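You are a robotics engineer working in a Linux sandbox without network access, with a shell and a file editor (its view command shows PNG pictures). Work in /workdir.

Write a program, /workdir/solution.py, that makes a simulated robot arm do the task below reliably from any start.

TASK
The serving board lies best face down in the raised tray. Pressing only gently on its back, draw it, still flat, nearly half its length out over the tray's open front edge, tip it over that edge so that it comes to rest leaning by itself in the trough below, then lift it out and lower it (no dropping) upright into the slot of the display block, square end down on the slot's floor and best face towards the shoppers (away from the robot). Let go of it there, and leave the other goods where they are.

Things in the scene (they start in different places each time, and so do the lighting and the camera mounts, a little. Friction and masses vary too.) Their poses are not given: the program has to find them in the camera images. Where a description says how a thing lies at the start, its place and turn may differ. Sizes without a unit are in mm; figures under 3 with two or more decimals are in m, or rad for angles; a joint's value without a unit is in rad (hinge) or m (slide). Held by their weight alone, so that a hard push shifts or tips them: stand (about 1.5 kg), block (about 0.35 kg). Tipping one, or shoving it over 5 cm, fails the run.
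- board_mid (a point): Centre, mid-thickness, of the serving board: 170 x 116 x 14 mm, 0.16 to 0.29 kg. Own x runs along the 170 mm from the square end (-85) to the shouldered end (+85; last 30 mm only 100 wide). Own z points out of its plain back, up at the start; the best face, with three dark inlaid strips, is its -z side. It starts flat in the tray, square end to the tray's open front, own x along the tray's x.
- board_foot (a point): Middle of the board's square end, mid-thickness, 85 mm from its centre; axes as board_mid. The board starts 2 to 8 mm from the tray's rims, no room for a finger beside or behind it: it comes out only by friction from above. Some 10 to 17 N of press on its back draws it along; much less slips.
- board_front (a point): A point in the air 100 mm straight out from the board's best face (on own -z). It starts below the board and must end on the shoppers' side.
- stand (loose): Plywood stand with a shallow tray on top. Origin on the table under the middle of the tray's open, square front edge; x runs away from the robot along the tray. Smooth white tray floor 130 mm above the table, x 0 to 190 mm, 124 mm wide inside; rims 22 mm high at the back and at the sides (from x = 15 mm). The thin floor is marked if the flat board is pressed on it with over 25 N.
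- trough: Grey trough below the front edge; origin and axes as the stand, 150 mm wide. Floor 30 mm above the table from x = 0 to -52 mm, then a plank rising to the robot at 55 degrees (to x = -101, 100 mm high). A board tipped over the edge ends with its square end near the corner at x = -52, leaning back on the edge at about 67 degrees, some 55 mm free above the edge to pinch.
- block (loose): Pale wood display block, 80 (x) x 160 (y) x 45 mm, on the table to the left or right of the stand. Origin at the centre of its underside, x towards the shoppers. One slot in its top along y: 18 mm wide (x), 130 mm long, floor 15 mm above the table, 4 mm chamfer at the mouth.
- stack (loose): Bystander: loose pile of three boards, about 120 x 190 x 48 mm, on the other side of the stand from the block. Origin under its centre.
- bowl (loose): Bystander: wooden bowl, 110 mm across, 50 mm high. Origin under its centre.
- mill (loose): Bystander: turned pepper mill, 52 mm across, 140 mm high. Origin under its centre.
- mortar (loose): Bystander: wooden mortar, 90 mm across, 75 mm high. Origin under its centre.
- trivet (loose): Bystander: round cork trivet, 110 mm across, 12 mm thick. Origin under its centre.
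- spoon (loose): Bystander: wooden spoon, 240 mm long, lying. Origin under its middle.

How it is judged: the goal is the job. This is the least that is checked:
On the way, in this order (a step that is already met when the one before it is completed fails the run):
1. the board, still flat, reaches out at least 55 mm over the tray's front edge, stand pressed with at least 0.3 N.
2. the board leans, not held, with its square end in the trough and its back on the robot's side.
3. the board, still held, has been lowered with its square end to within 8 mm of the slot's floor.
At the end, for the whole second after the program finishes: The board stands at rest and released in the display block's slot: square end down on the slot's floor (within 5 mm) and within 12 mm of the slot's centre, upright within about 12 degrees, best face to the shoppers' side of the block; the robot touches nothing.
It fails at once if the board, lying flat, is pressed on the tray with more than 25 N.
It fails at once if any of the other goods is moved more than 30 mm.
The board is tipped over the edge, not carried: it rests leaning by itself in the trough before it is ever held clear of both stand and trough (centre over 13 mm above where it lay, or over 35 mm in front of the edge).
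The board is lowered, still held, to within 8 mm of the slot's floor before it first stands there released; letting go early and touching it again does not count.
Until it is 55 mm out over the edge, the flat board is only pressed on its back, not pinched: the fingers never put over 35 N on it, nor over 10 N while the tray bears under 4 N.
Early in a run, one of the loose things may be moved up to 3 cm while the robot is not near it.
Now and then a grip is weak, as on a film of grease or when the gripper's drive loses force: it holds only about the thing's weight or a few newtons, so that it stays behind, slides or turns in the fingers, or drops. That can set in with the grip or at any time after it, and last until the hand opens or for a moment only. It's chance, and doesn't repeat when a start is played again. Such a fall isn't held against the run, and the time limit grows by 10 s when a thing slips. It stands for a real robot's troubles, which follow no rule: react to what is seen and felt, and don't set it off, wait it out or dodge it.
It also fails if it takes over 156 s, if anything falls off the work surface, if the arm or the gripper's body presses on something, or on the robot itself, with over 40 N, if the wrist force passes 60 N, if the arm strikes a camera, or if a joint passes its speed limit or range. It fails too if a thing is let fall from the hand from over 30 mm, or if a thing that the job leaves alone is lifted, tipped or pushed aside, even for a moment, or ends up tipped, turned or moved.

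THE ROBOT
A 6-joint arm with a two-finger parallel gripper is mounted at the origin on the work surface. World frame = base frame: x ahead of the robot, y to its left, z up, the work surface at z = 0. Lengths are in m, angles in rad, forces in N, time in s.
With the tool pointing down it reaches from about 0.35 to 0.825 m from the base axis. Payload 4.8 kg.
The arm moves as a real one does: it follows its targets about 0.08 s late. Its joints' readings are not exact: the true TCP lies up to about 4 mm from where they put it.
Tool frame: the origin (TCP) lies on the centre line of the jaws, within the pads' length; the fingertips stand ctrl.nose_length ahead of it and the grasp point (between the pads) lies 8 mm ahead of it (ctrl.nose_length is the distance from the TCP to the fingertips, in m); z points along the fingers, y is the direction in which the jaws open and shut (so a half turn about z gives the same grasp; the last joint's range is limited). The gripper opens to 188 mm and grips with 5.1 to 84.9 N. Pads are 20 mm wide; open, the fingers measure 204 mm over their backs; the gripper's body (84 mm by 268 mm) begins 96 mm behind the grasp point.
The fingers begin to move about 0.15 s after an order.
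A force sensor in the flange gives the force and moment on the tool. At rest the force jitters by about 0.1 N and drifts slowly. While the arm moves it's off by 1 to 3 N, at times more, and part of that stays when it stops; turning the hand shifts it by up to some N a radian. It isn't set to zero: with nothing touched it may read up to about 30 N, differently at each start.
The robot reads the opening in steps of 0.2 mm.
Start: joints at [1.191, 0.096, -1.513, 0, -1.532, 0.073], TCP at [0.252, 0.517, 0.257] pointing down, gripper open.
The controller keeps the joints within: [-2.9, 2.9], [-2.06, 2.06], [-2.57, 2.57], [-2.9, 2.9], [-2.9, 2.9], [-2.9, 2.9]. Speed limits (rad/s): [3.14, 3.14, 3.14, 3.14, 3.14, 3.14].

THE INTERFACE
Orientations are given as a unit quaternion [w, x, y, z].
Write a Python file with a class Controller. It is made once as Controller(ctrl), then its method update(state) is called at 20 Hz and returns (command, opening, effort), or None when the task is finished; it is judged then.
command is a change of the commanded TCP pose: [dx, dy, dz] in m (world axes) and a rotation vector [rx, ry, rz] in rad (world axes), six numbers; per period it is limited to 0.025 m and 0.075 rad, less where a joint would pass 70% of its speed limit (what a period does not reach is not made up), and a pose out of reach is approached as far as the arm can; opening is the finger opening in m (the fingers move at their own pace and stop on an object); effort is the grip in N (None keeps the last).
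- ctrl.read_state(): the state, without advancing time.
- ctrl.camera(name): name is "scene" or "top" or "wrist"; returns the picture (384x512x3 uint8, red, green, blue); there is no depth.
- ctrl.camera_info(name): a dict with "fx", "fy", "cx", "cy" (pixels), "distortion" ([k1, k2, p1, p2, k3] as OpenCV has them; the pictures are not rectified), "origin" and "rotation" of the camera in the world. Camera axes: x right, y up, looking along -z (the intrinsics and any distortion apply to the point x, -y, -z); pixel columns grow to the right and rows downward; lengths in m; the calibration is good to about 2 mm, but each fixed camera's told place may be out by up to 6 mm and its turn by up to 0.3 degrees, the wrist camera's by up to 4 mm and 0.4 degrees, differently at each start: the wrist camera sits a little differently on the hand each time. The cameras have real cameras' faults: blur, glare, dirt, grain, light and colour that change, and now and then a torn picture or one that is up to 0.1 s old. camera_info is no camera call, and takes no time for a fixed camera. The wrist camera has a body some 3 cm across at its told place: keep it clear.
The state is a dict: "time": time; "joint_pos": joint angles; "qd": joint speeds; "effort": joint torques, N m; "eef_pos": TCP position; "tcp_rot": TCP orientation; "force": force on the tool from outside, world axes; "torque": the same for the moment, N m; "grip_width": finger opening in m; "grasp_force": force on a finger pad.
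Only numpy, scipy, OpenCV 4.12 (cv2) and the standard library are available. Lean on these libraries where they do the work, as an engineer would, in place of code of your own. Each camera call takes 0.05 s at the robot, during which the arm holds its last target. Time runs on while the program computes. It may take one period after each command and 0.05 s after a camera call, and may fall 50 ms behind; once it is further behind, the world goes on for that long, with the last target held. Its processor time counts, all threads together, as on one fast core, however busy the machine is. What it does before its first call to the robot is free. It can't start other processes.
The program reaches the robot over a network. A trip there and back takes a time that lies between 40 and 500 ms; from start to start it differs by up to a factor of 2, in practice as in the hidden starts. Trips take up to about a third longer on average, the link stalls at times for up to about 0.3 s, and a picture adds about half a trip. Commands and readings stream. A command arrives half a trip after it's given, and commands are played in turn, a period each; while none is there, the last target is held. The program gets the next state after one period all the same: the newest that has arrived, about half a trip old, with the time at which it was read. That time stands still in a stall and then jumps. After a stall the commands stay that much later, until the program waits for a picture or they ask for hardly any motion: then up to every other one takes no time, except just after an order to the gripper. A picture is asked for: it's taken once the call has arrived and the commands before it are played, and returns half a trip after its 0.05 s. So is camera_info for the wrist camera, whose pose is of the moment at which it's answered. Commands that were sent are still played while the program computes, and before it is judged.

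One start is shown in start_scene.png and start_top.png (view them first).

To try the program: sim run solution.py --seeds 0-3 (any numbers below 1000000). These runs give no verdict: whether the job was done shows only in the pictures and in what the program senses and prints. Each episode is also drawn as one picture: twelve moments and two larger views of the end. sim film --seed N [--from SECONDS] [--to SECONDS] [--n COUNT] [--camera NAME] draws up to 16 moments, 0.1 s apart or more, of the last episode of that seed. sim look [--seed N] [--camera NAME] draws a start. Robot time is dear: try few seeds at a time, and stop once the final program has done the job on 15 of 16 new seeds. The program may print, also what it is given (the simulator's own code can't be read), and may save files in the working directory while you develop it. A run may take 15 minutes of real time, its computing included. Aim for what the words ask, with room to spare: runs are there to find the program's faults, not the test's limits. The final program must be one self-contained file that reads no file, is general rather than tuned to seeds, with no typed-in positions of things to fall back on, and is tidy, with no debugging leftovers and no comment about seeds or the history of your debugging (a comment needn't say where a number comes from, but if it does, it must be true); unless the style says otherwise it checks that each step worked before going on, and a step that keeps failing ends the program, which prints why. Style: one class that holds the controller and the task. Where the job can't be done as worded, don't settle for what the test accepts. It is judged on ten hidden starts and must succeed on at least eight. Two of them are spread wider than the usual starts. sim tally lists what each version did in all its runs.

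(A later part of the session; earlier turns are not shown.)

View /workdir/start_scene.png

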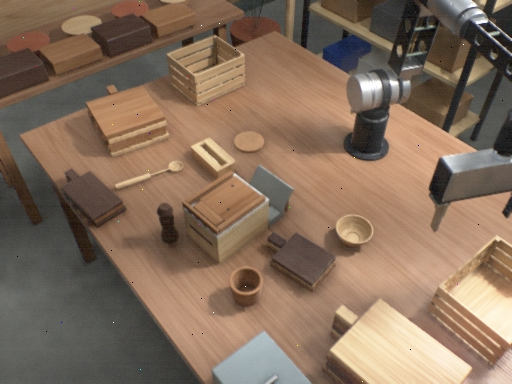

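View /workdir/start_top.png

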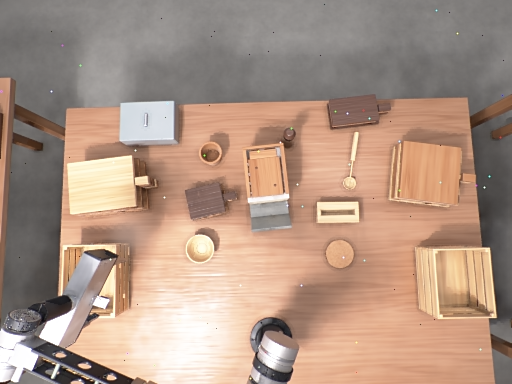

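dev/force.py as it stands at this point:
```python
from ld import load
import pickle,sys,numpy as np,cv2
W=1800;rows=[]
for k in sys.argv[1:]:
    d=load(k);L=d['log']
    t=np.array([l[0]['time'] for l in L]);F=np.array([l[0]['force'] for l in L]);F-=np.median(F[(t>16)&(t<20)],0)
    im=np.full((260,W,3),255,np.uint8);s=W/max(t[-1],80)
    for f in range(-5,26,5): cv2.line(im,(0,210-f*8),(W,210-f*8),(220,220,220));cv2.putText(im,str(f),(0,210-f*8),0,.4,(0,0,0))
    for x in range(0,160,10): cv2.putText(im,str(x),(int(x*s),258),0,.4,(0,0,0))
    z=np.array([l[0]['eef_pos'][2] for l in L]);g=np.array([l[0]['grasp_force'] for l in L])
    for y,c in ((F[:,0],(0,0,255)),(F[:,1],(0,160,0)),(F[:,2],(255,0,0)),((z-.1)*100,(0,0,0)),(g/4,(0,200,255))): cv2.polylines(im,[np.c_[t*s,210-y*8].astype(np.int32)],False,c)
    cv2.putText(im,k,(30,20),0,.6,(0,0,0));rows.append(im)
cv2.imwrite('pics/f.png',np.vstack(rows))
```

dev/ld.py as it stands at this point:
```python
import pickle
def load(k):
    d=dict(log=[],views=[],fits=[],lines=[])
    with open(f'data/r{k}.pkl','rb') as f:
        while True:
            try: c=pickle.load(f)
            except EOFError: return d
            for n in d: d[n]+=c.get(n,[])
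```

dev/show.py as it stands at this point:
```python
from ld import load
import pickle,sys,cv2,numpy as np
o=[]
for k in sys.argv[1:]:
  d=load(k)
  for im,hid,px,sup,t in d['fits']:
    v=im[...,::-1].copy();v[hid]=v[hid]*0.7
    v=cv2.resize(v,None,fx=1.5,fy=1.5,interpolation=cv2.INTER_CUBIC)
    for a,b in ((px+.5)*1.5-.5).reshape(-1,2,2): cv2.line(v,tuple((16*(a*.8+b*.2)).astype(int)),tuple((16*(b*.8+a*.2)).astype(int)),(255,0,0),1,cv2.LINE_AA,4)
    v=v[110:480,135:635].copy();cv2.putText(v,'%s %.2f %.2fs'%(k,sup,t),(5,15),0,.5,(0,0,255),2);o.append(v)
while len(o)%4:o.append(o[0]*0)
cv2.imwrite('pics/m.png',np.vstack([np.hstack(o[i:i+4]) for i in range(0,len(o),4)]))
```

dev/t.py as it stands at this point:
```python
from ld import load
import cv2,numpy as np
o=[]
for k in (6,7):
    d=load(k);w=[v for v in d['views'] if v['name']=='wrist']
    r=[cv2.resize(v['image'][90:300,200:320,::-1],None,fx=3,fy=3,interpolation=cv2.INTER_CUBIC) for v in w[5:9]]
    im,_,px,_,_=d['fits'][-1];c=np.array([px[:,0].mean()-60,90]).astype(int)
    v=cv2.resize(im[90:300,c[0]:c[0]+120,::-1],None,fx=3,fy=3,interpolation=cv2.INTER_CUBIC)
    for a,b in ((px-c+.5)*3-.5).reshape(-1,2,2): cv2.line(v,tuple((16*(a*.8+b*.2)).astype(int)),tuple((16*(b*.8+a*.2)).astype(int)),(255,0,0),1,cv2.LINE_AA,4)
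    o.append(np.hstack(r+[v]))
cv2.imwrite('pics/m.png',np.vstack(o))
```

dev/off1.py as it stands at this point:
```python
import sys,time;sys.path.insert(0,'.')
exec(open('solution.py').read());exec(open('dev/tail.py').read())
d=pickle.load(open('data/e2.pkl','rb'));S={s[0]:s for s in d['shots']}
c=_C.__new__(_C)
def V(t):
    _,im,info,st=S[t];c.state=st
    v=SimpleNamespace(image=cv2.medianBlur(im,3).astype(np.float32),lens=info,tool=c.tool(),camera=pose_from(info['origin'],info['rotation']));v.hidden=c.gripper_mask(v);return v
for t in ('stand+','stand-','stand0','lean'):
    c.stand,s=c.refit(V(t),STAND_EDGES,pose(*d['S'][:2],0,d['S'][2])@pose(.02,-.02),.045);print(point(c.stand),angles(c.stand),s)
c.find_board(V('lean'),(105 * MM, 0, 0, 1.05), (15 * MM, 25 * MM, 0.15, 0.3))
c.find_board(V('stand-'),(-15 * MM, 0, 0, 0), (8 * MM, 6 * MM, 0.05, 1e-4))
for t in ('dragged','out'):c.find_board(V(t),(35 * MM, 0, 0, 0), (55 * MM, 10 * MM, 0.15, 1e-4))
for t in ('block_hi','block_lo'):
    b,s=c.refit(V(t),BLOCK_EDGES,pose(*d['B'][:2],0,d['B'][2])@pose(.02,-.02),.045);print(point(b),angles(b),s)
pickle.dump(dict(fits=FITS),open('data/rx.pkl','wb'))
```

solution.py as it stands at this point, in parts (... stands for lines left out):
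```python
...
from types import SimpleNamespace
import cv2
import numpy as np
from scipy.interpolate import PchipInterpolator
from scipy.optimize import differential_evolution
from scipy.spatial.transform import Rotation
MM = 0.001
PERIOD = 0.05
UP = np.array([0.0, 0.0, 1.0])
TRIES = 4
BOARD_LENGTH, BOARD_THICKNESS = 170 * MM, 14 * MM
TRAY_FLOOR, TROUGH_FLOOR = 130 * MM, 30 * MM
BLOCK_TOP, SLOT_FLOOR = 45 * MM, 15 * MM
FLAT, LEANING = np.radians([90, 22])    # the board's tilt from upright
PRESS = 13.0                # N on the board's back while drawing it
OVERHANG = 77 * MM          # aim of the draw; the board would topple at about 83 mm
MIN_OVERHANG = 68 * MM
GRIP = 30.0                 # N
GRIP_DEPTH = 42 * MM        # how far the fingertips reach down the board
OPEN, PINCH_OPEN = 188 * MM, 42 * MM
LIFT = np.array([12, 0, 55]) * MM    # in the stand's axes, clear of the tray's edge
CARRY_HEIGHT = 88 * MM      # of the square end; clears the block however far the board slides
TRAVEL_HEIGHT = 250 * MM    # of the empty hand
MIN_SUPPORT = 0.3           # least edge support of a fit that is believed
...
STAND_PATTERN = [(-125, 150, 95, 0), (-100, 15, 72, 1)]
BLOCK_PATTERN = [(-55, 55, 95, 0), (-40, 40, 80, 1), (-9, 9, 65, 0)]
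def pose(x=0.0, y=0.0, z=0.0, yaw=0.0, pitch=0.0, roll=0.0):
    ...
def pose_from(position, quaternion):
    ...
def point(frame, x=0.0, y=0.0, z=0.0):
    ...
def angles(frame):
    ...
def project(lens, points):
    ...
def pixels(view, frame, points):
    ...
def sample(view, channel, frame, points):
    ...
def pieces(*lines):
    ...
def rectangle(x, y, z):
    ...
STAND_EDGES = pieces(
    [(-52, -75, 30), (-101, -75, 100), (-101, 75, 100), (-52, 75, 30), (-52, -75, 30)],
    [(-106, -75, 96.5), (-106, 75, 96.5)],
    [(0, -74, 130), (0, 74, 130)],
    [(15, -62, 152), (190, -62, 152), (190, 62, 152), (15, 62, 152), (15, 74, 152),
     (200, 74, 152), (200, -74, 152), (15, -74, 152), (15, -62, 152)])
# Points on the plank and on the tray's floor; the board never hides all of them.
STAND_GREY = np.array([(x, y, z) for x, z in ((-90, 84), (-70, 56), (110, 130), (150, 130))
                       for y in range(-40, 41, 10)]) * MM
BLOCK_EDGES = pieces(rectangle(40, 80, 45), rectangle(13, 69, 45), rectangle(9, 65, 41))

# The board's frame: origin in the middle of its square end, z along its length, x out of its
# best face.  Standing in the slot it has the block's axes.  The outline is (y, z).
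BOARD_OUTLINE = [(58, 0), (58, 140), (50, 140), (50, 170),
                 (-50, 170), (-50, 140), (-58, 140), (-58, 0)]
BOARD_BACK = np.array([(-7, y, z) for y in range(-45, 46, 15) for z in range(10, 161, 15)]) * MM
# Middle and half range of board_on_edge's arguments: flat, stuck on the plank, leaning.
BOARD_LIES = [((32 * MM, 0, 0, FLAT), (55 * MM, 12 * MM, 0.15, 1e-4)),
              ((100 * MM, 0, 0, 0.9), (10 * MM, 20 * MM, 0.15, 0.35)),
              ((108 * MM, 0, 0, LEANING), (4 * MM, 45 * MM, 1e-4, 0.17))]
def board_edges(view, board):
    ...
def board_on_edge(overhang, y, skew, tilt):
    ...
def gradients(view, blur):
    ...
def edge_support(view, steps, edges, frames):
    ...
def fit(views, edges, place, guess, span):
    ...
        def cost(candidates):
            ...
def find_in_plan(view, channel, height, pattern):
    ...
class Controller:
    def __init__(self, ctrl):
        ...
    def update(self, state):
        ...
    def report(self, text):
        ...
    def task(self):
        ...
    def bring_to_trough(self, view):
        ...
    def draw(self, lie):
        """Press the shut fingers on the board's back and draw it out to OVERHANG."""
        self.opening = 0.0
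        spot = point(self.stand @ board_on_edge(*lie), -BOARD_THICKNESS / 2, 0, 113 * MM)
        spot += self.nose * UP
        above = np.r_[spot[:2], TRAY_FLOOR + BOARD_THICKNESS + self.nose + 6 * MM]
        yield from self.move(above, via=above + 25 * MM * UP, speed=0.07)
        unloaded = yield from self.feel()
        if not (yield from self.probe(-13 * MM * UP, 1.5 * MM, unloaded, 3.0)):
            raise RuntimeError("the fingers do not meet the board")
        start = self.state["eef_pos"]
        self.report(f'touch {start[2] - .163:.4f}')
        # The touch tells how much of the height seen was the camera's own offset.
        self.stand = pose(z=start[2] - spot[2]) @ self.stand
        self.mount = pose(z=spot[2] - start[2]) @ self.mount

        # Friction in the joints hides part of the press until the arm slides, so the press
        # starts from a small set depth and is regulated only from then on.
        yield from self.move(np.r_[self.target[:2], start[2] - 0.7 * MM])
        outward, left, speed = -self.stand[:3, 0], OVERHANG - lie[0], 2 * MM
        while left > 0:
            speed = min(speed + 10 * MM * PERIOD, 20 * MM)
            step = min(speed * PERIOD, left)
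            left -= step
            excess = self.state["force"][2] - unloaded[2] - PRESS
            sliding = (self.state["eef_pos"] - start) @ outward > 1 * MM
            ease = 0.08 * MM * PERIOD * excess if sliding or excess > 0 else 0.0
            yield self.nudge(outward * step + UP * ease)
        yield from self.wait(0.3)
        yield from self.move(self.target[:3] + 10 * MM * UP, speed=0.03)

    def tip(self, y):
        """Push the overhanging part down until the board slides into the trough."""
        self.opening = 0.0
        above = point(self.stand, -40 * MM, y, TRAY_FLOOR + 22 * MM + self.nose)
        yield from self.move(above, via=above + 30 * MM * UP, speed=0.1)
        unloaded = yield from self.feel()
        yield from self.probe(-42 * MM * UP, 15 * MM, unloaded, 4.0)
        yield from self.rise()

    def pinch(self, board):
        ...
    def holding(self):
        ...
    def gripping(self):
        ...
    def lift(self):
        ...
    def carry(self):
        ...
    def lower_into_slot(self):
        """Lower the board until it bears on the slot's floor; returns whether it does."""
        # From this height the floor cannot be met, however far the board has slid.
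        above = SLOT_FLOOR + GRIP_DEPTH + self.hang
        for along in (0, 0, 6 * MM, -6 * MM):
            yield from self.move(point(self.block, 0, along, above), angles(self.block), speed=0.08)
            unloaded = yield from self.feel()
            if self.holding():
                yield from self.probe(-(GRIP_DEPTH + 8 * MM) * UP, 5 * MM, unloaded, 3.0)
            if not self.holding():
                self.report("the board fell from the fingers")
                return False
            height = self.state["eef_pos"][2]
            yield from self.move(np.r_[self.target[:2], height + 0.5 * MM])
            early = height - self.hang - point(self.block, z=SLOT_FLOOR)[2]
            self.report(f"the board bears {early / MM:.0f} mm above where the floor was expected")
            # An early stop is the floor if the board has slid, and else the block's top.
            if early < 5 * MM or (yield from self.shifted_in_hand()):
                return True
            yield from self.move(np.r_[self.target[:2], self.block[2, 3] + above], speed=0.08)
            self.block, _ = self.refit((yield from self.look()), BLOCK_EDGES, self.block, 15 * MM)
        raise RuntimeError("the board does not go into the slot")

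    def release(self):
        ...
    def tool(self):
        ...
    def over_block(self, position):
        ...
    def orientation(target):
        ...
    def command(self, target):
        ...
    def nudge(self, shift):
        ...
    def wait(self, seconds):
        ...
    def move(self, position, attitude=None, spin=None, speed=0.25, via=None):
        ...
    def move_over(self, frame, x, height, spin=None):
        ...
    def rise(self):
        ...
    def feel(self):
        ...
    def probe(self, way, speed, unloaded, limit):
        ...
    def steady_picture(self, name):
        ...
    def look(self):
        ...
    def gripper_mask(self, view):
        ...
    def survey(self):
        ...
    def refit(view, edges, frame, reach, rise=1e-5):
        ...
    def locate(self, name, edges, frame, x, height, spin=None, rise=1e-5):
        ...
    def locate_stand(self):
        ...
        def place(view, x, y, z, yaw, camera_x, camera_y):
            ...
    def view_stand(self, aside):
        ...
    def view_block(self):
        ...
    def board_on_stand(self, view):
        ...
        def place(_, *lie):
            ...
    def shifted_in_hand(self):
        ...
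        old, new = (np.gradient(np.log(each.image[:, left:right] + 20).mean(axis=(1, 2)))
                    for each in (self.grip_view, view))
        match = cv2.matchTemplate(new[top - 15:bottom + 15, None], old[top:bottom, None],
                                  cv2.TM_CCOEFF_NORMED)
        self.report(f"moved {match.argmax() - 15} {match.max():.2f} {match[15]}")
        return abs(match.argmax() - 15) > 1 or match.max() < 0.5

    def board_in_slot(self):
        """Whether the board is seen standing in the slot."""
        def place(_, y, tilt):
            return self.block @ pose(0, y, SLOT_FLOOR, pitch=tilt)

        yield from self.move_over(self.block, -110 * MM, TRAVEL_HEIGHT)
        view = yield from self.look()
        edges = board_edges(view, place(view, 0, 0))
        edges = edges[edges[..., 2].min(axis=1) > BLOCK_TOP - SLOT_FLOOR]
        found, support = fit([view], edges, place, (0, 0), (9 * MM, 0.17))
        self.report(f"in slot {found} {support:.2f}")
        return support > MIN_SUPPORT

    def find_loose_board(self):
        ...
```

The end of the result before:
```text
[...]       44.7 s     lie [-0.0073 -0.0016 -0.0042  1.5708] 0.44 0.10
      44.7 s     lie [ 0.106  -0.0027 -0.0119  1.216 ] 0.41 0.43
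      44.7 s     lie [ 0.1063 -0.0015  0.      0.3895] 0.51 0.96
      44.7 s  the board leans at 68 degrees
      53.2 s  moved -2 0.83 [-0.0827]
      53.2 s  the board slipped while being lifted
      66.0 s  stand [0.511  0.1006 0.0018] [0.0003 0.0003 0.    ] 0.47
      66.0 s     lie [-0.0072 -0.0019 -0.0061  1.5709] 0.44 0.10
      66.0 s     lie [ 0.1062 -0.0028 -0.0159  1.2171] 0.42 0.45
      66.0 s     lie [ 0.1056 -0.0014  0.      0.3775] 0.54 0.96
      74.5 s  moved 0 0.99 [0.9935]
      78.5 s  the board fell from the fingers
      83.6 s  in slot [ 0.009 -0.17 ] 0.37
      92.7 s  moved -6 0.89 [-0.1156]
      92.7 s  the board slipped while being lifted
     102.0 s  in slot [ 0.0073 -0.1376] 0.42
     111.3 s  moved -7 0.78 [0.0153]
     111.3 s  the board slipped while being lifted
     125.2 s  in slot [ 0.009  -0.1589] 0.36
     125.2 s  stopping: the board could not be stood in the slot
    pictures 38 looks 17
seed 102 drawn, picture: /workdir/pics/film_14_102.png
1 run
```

```bash
cd /workdir; python3 dev/force.py 12; cat > dev/t.py <<'E'
from ld import load
import cv2,numpy as np,sys
d=load(sys.argv[1]);w=[v for v in d['views'] if v['name']=='wrist'][5:]
r=[cv2.putText(cv2.resize(v['image'][70:310,130:390,::-1],None,fx=1.9,fy=1.9,interpolation=cv2.INTER_CUBIC),'%.1f'%v['state']['time'],(5,20),0,.6,(0,0,255),2) for v in w]
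while len(r)%4:r.append(r[0]*0)
cv2.imwrite('pics/m.png',np.vstack([np.hstack(r[i:i+4]) for i in range(0,len(r),4)]))
E
python3 dev/t.py 12; sim film --seed 102 --from 75 --to 80 --n 8
```

View /workdir/pics/m.png

View /workdir/pics/f.png

```text
picture: /workdir/pics/part_4_102.png
```

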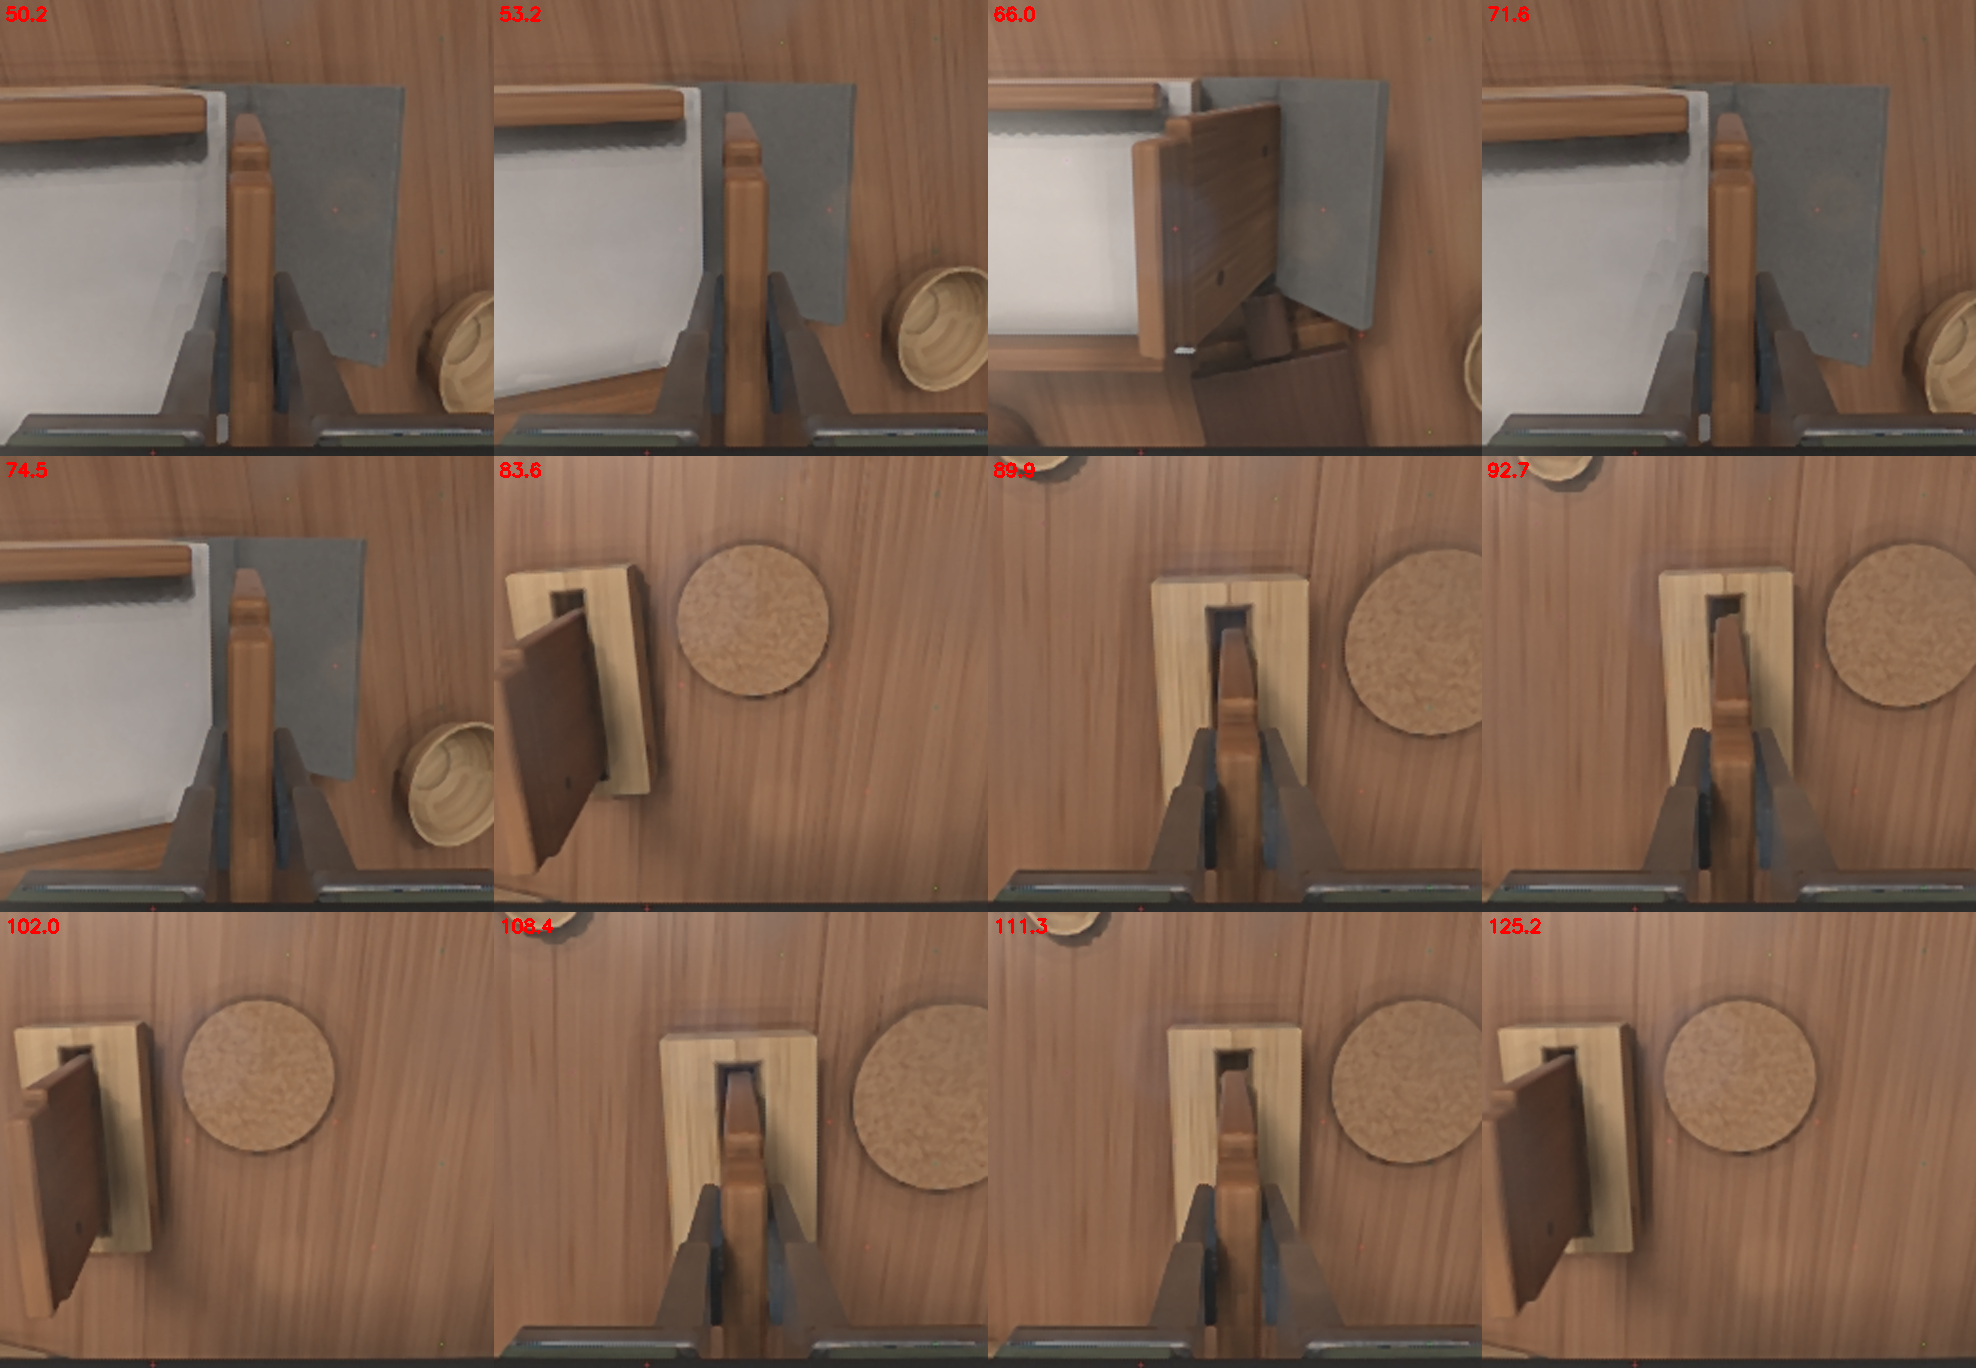

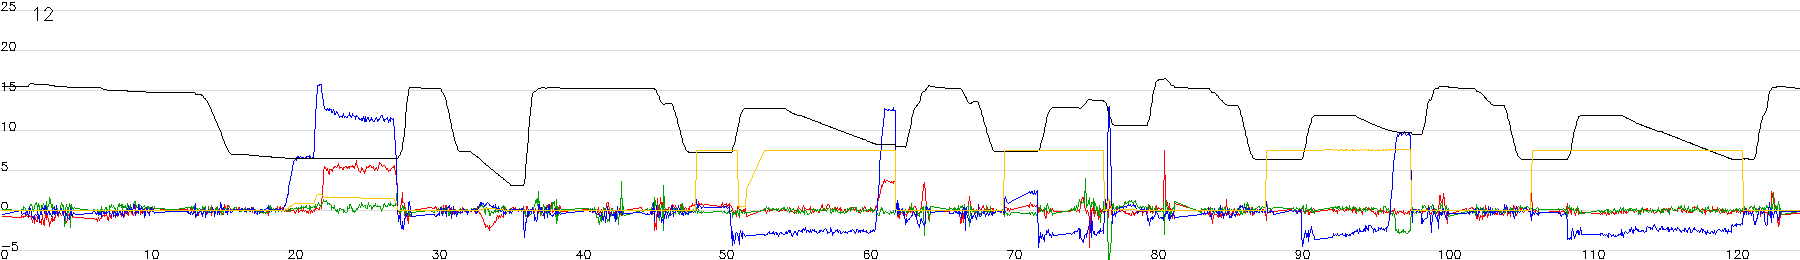

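```bash
cd /workdir; sim film --seed 102 --from 75.9 --to 77.0 --n 12 --camera wrist
```

View /workdir/pics/part_5_102.png

```text
picture: /workdir/pics/part_5_102.png
```

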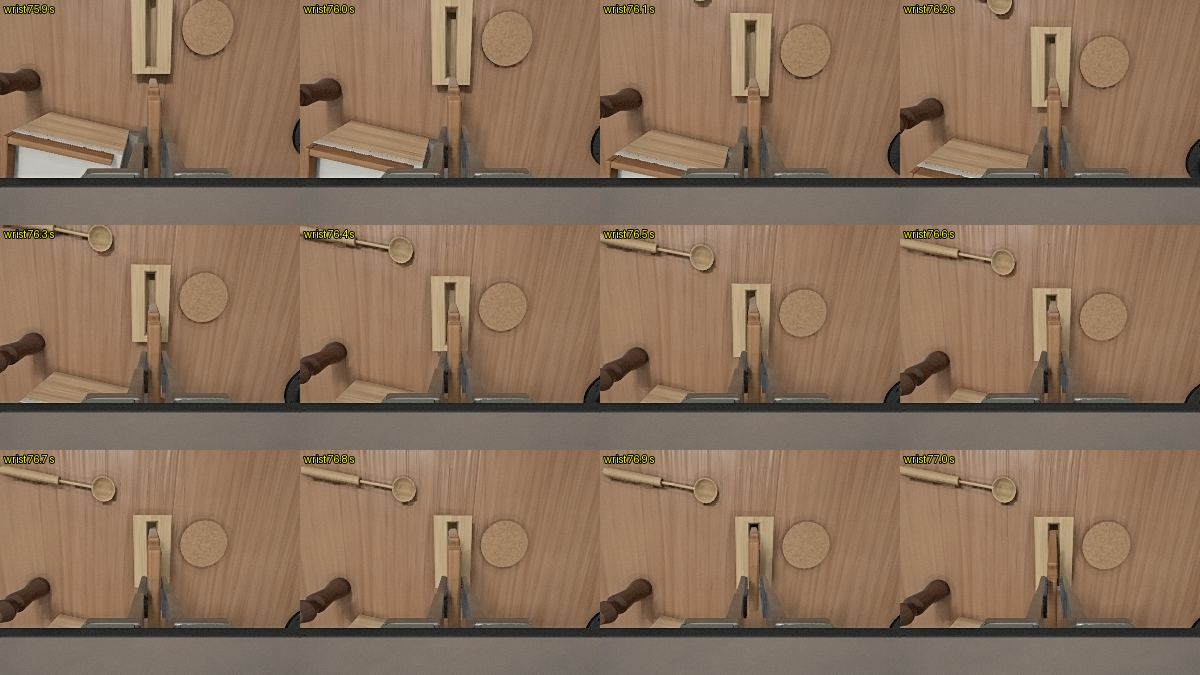

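```bash
cd /workdir; python3 - <<'E'
s=open('solution.py').read()
def sub(a,b,new):
    global s
    i=s.index(a);j=s.index(b,i) if b else len(s);s=s[:i]+new+s[j:]
def rep(a,b):
    global s
    assert a in s,a
    s=s.replace(a,b)
sub("        for along in (0, 0","            height = self.state",'''        for along in (0, 0, 6 * MM, -6 * MM):
            unloaded = yield from self.feel()
            if self.holding():
                yield from self.move(point(self.block, 0, along, above), angles(self.block),
                                     speed=0.06)
                unloaded = yield from self.feel()
            if self.holding():
                yield from self.probe(-(GRIP_DEPTH + 8 * MM) * UP, 5 * MM, unloaded, 3.0)
            if not self.holding():
                self.report("the board fell from the fingers")
                return False
''')
rep("            unloaded = yield from self.feel()\n            if self.holding():\n                yield from self.move(point(self.block, 0, along","            yield from self.feel()\n            if self.holding():\n                yield from self.move(point(self.block, 0, along")
sub("    def board_in_slot",None,'''    def board_in_slot(self, view):
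        """The pose of the board in the slot, its lean across the slot left out, or None."""
        def place(_, y, skew, tilt=0.0):
            return self.block @ pose(0, y, SLOT_FLOOR + 58 * MM * abs(skew), pitch=tilt, roll=skew)

        # Seen from the robot's side, the reddish board hides the far half of the pale block.
        redness = np.log(view.image[..., 0] + 20) - np.log(view.image[..., 1] + 20)
        near, far = (np.median(sample(view, redness, self.block, BLOCK_FLANK * (side, 1, 1)))
                     for side in (-1, 1))
        self.report(f"redness {far - near:.3f}")
        if far - near < 0.05:
            return None
        edges = board_edges(view, place(view, 0, 0))
        edges = edges[edges[..., 2].min(axis=1) > BLOCK_TOP - SLOT_FLOOR]
        (y, skew, _), sup = fit([view], edges, place, (0, 0, 0), (15 * MM, 0.28, 0.17))
        self.report(f"in slot {y:.4f} {skew:.3f} {_:.3f} {sup:.2f}")
        return place(view, y, skew)

    def find_loose_board(self):
        """The pose of the board that was let go or lost, and whether it stands in the slot."""
        if self.over_block(self.target):
            self.block, view = yield from self.locate(
                "block", BLOCK_EDGES, self.block, -90 * MM, TRAVEL_HEIGHT)
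            board = self.board_in_slot(view)
            if board is not None:
                return board, abs(angles(board)[2]) < 0.12
        for aside in (0, 35 * MM):
            lie = self.board_on_stand((yield from self.view_stand(aside)))
            if lie is not None and lie[3] < LEANING + 0.15:
                return self.stand @ board_on_edge(*lie), False
        raise RuntimeError("the board is neither in the trough nor in the slot")
''')
rep("\n# The board's frame","BLOCK_FLANK = np.array([(x, y, 45) for x in (20, 26, 32) for y in range(-40, 31, 10)]) * MM\n\n# The board's frame")
open('solution.py','w').write(s)
E
cat > dev/off3.py <<'E'
import sys;sys.path.insert(0,'dev')
exec(open('solution.py').read());exec(open('dev/tail.py').read())
from ld import load
for k,idx in ((6,[-1]),(7,[-1]),(9,[3,-1]),(10,[3,-1]),(11,[3,-1]),(12,[3,10,13,16])):
    d=load(k);W=[v for v in d['views'] if v['name']=='wrist']
    c=_C.__new__(_C);c.hang=.147;c.state={'time':0}
    def V(v): return SimpleNamespace(image=v['image'].astype(np.float32),**v['view'])
    for i in idx:
        f=W[5]['block'].copy();f[2,3]=.0019;v=V(W[i])
        c.block,s=c.refit(v,BLOCK_EDGES,f,.045);print(k,i,point(np.linalg.inv(f)@c.block),angles(np.linalg.inv(f)@c.block)[0],s)
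        c.board_in_slot(v)
pickle.dump(dict(fits=FITS),open('data/rx.pkl','wb'))
E
python3 dev/off3.py; python3 dev/show.py x; rm data/rx.pkl
```

View /workdir/pics/m.png

```text
6 -1 [ 0.0009 -0.0008  0.    ] -0.008250269786226005 0.5630443096160889
   0.0 s  redness 0.037
7 -1 [ 0.0001  0.0023 -0.    ] 0.009326911164836868 0.45531824231147766
   0.0 s  redness 0.071
   0.0 s  in slot 0.0150 -0.108 -0.148 0.51
9 3 [ 0.  0. -0.] 0.0013944093613757202 0.709307849407196
   0.0 s  redness -0.011
9 -1 [ 0.0008  0.0035 -0.    ] -0.003585892469440534 0.543323278427124
   0.0 s  redness 0.148
   0.0 s  in slot -0.0080 -0.036 -0.021 0.50
10 3 [ 0.  0. -0.] -0.0008543408442897822 0.7194178104400635
   0.0 s  redness -0.023
10 -1 [-0.0004  0.0011  0.    ] -0.005226836612759248 0.49919393658638
   0.0 s  redness 0.169
   0.0 s  in slot 0.0028 0.013 -0.015 0.45
11 3 [-0.0001  0.0002 -0.    ] -0.0008083427199471354 0.7017726898193359
   0.0 s  redness -0.014
11 -1 [ 0.0003 -0.0005  0.    ] -0.006216963037295549 0.5114365220069885
   0.0 s  redness 0.134
   0.0 s  in slot -0.0111 0.000 -0.081 0.38
12 3 [-0.     -0.0001  0.    ] -0.000905839647375713 0.5741016268730164
   0.0 s  redness -0.010
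12 10 [-0.0056  0.0278 -0.    ] 0.1337558871765554 0.4395425617694855
   0.0 s  redness 0.071
   0.0 s  in slot 0.0150 0.096 -0.071 0.38
12 13 [-0.0024  0.0278 -0.    ] 0.03195598965295734 0.5082716941833496
   0.0 s  redness 0.065
   0.0 s  in slot -0.0110 0.027 -0.170 0.42
12 16 [-0.0029  0.0284 -0.    ] 0.026519126713489192 0.48096075654029846
   0.0 s  redness 0.073
   0.0 s  in slot 0.0148 0.195 -0.092 0.42
```

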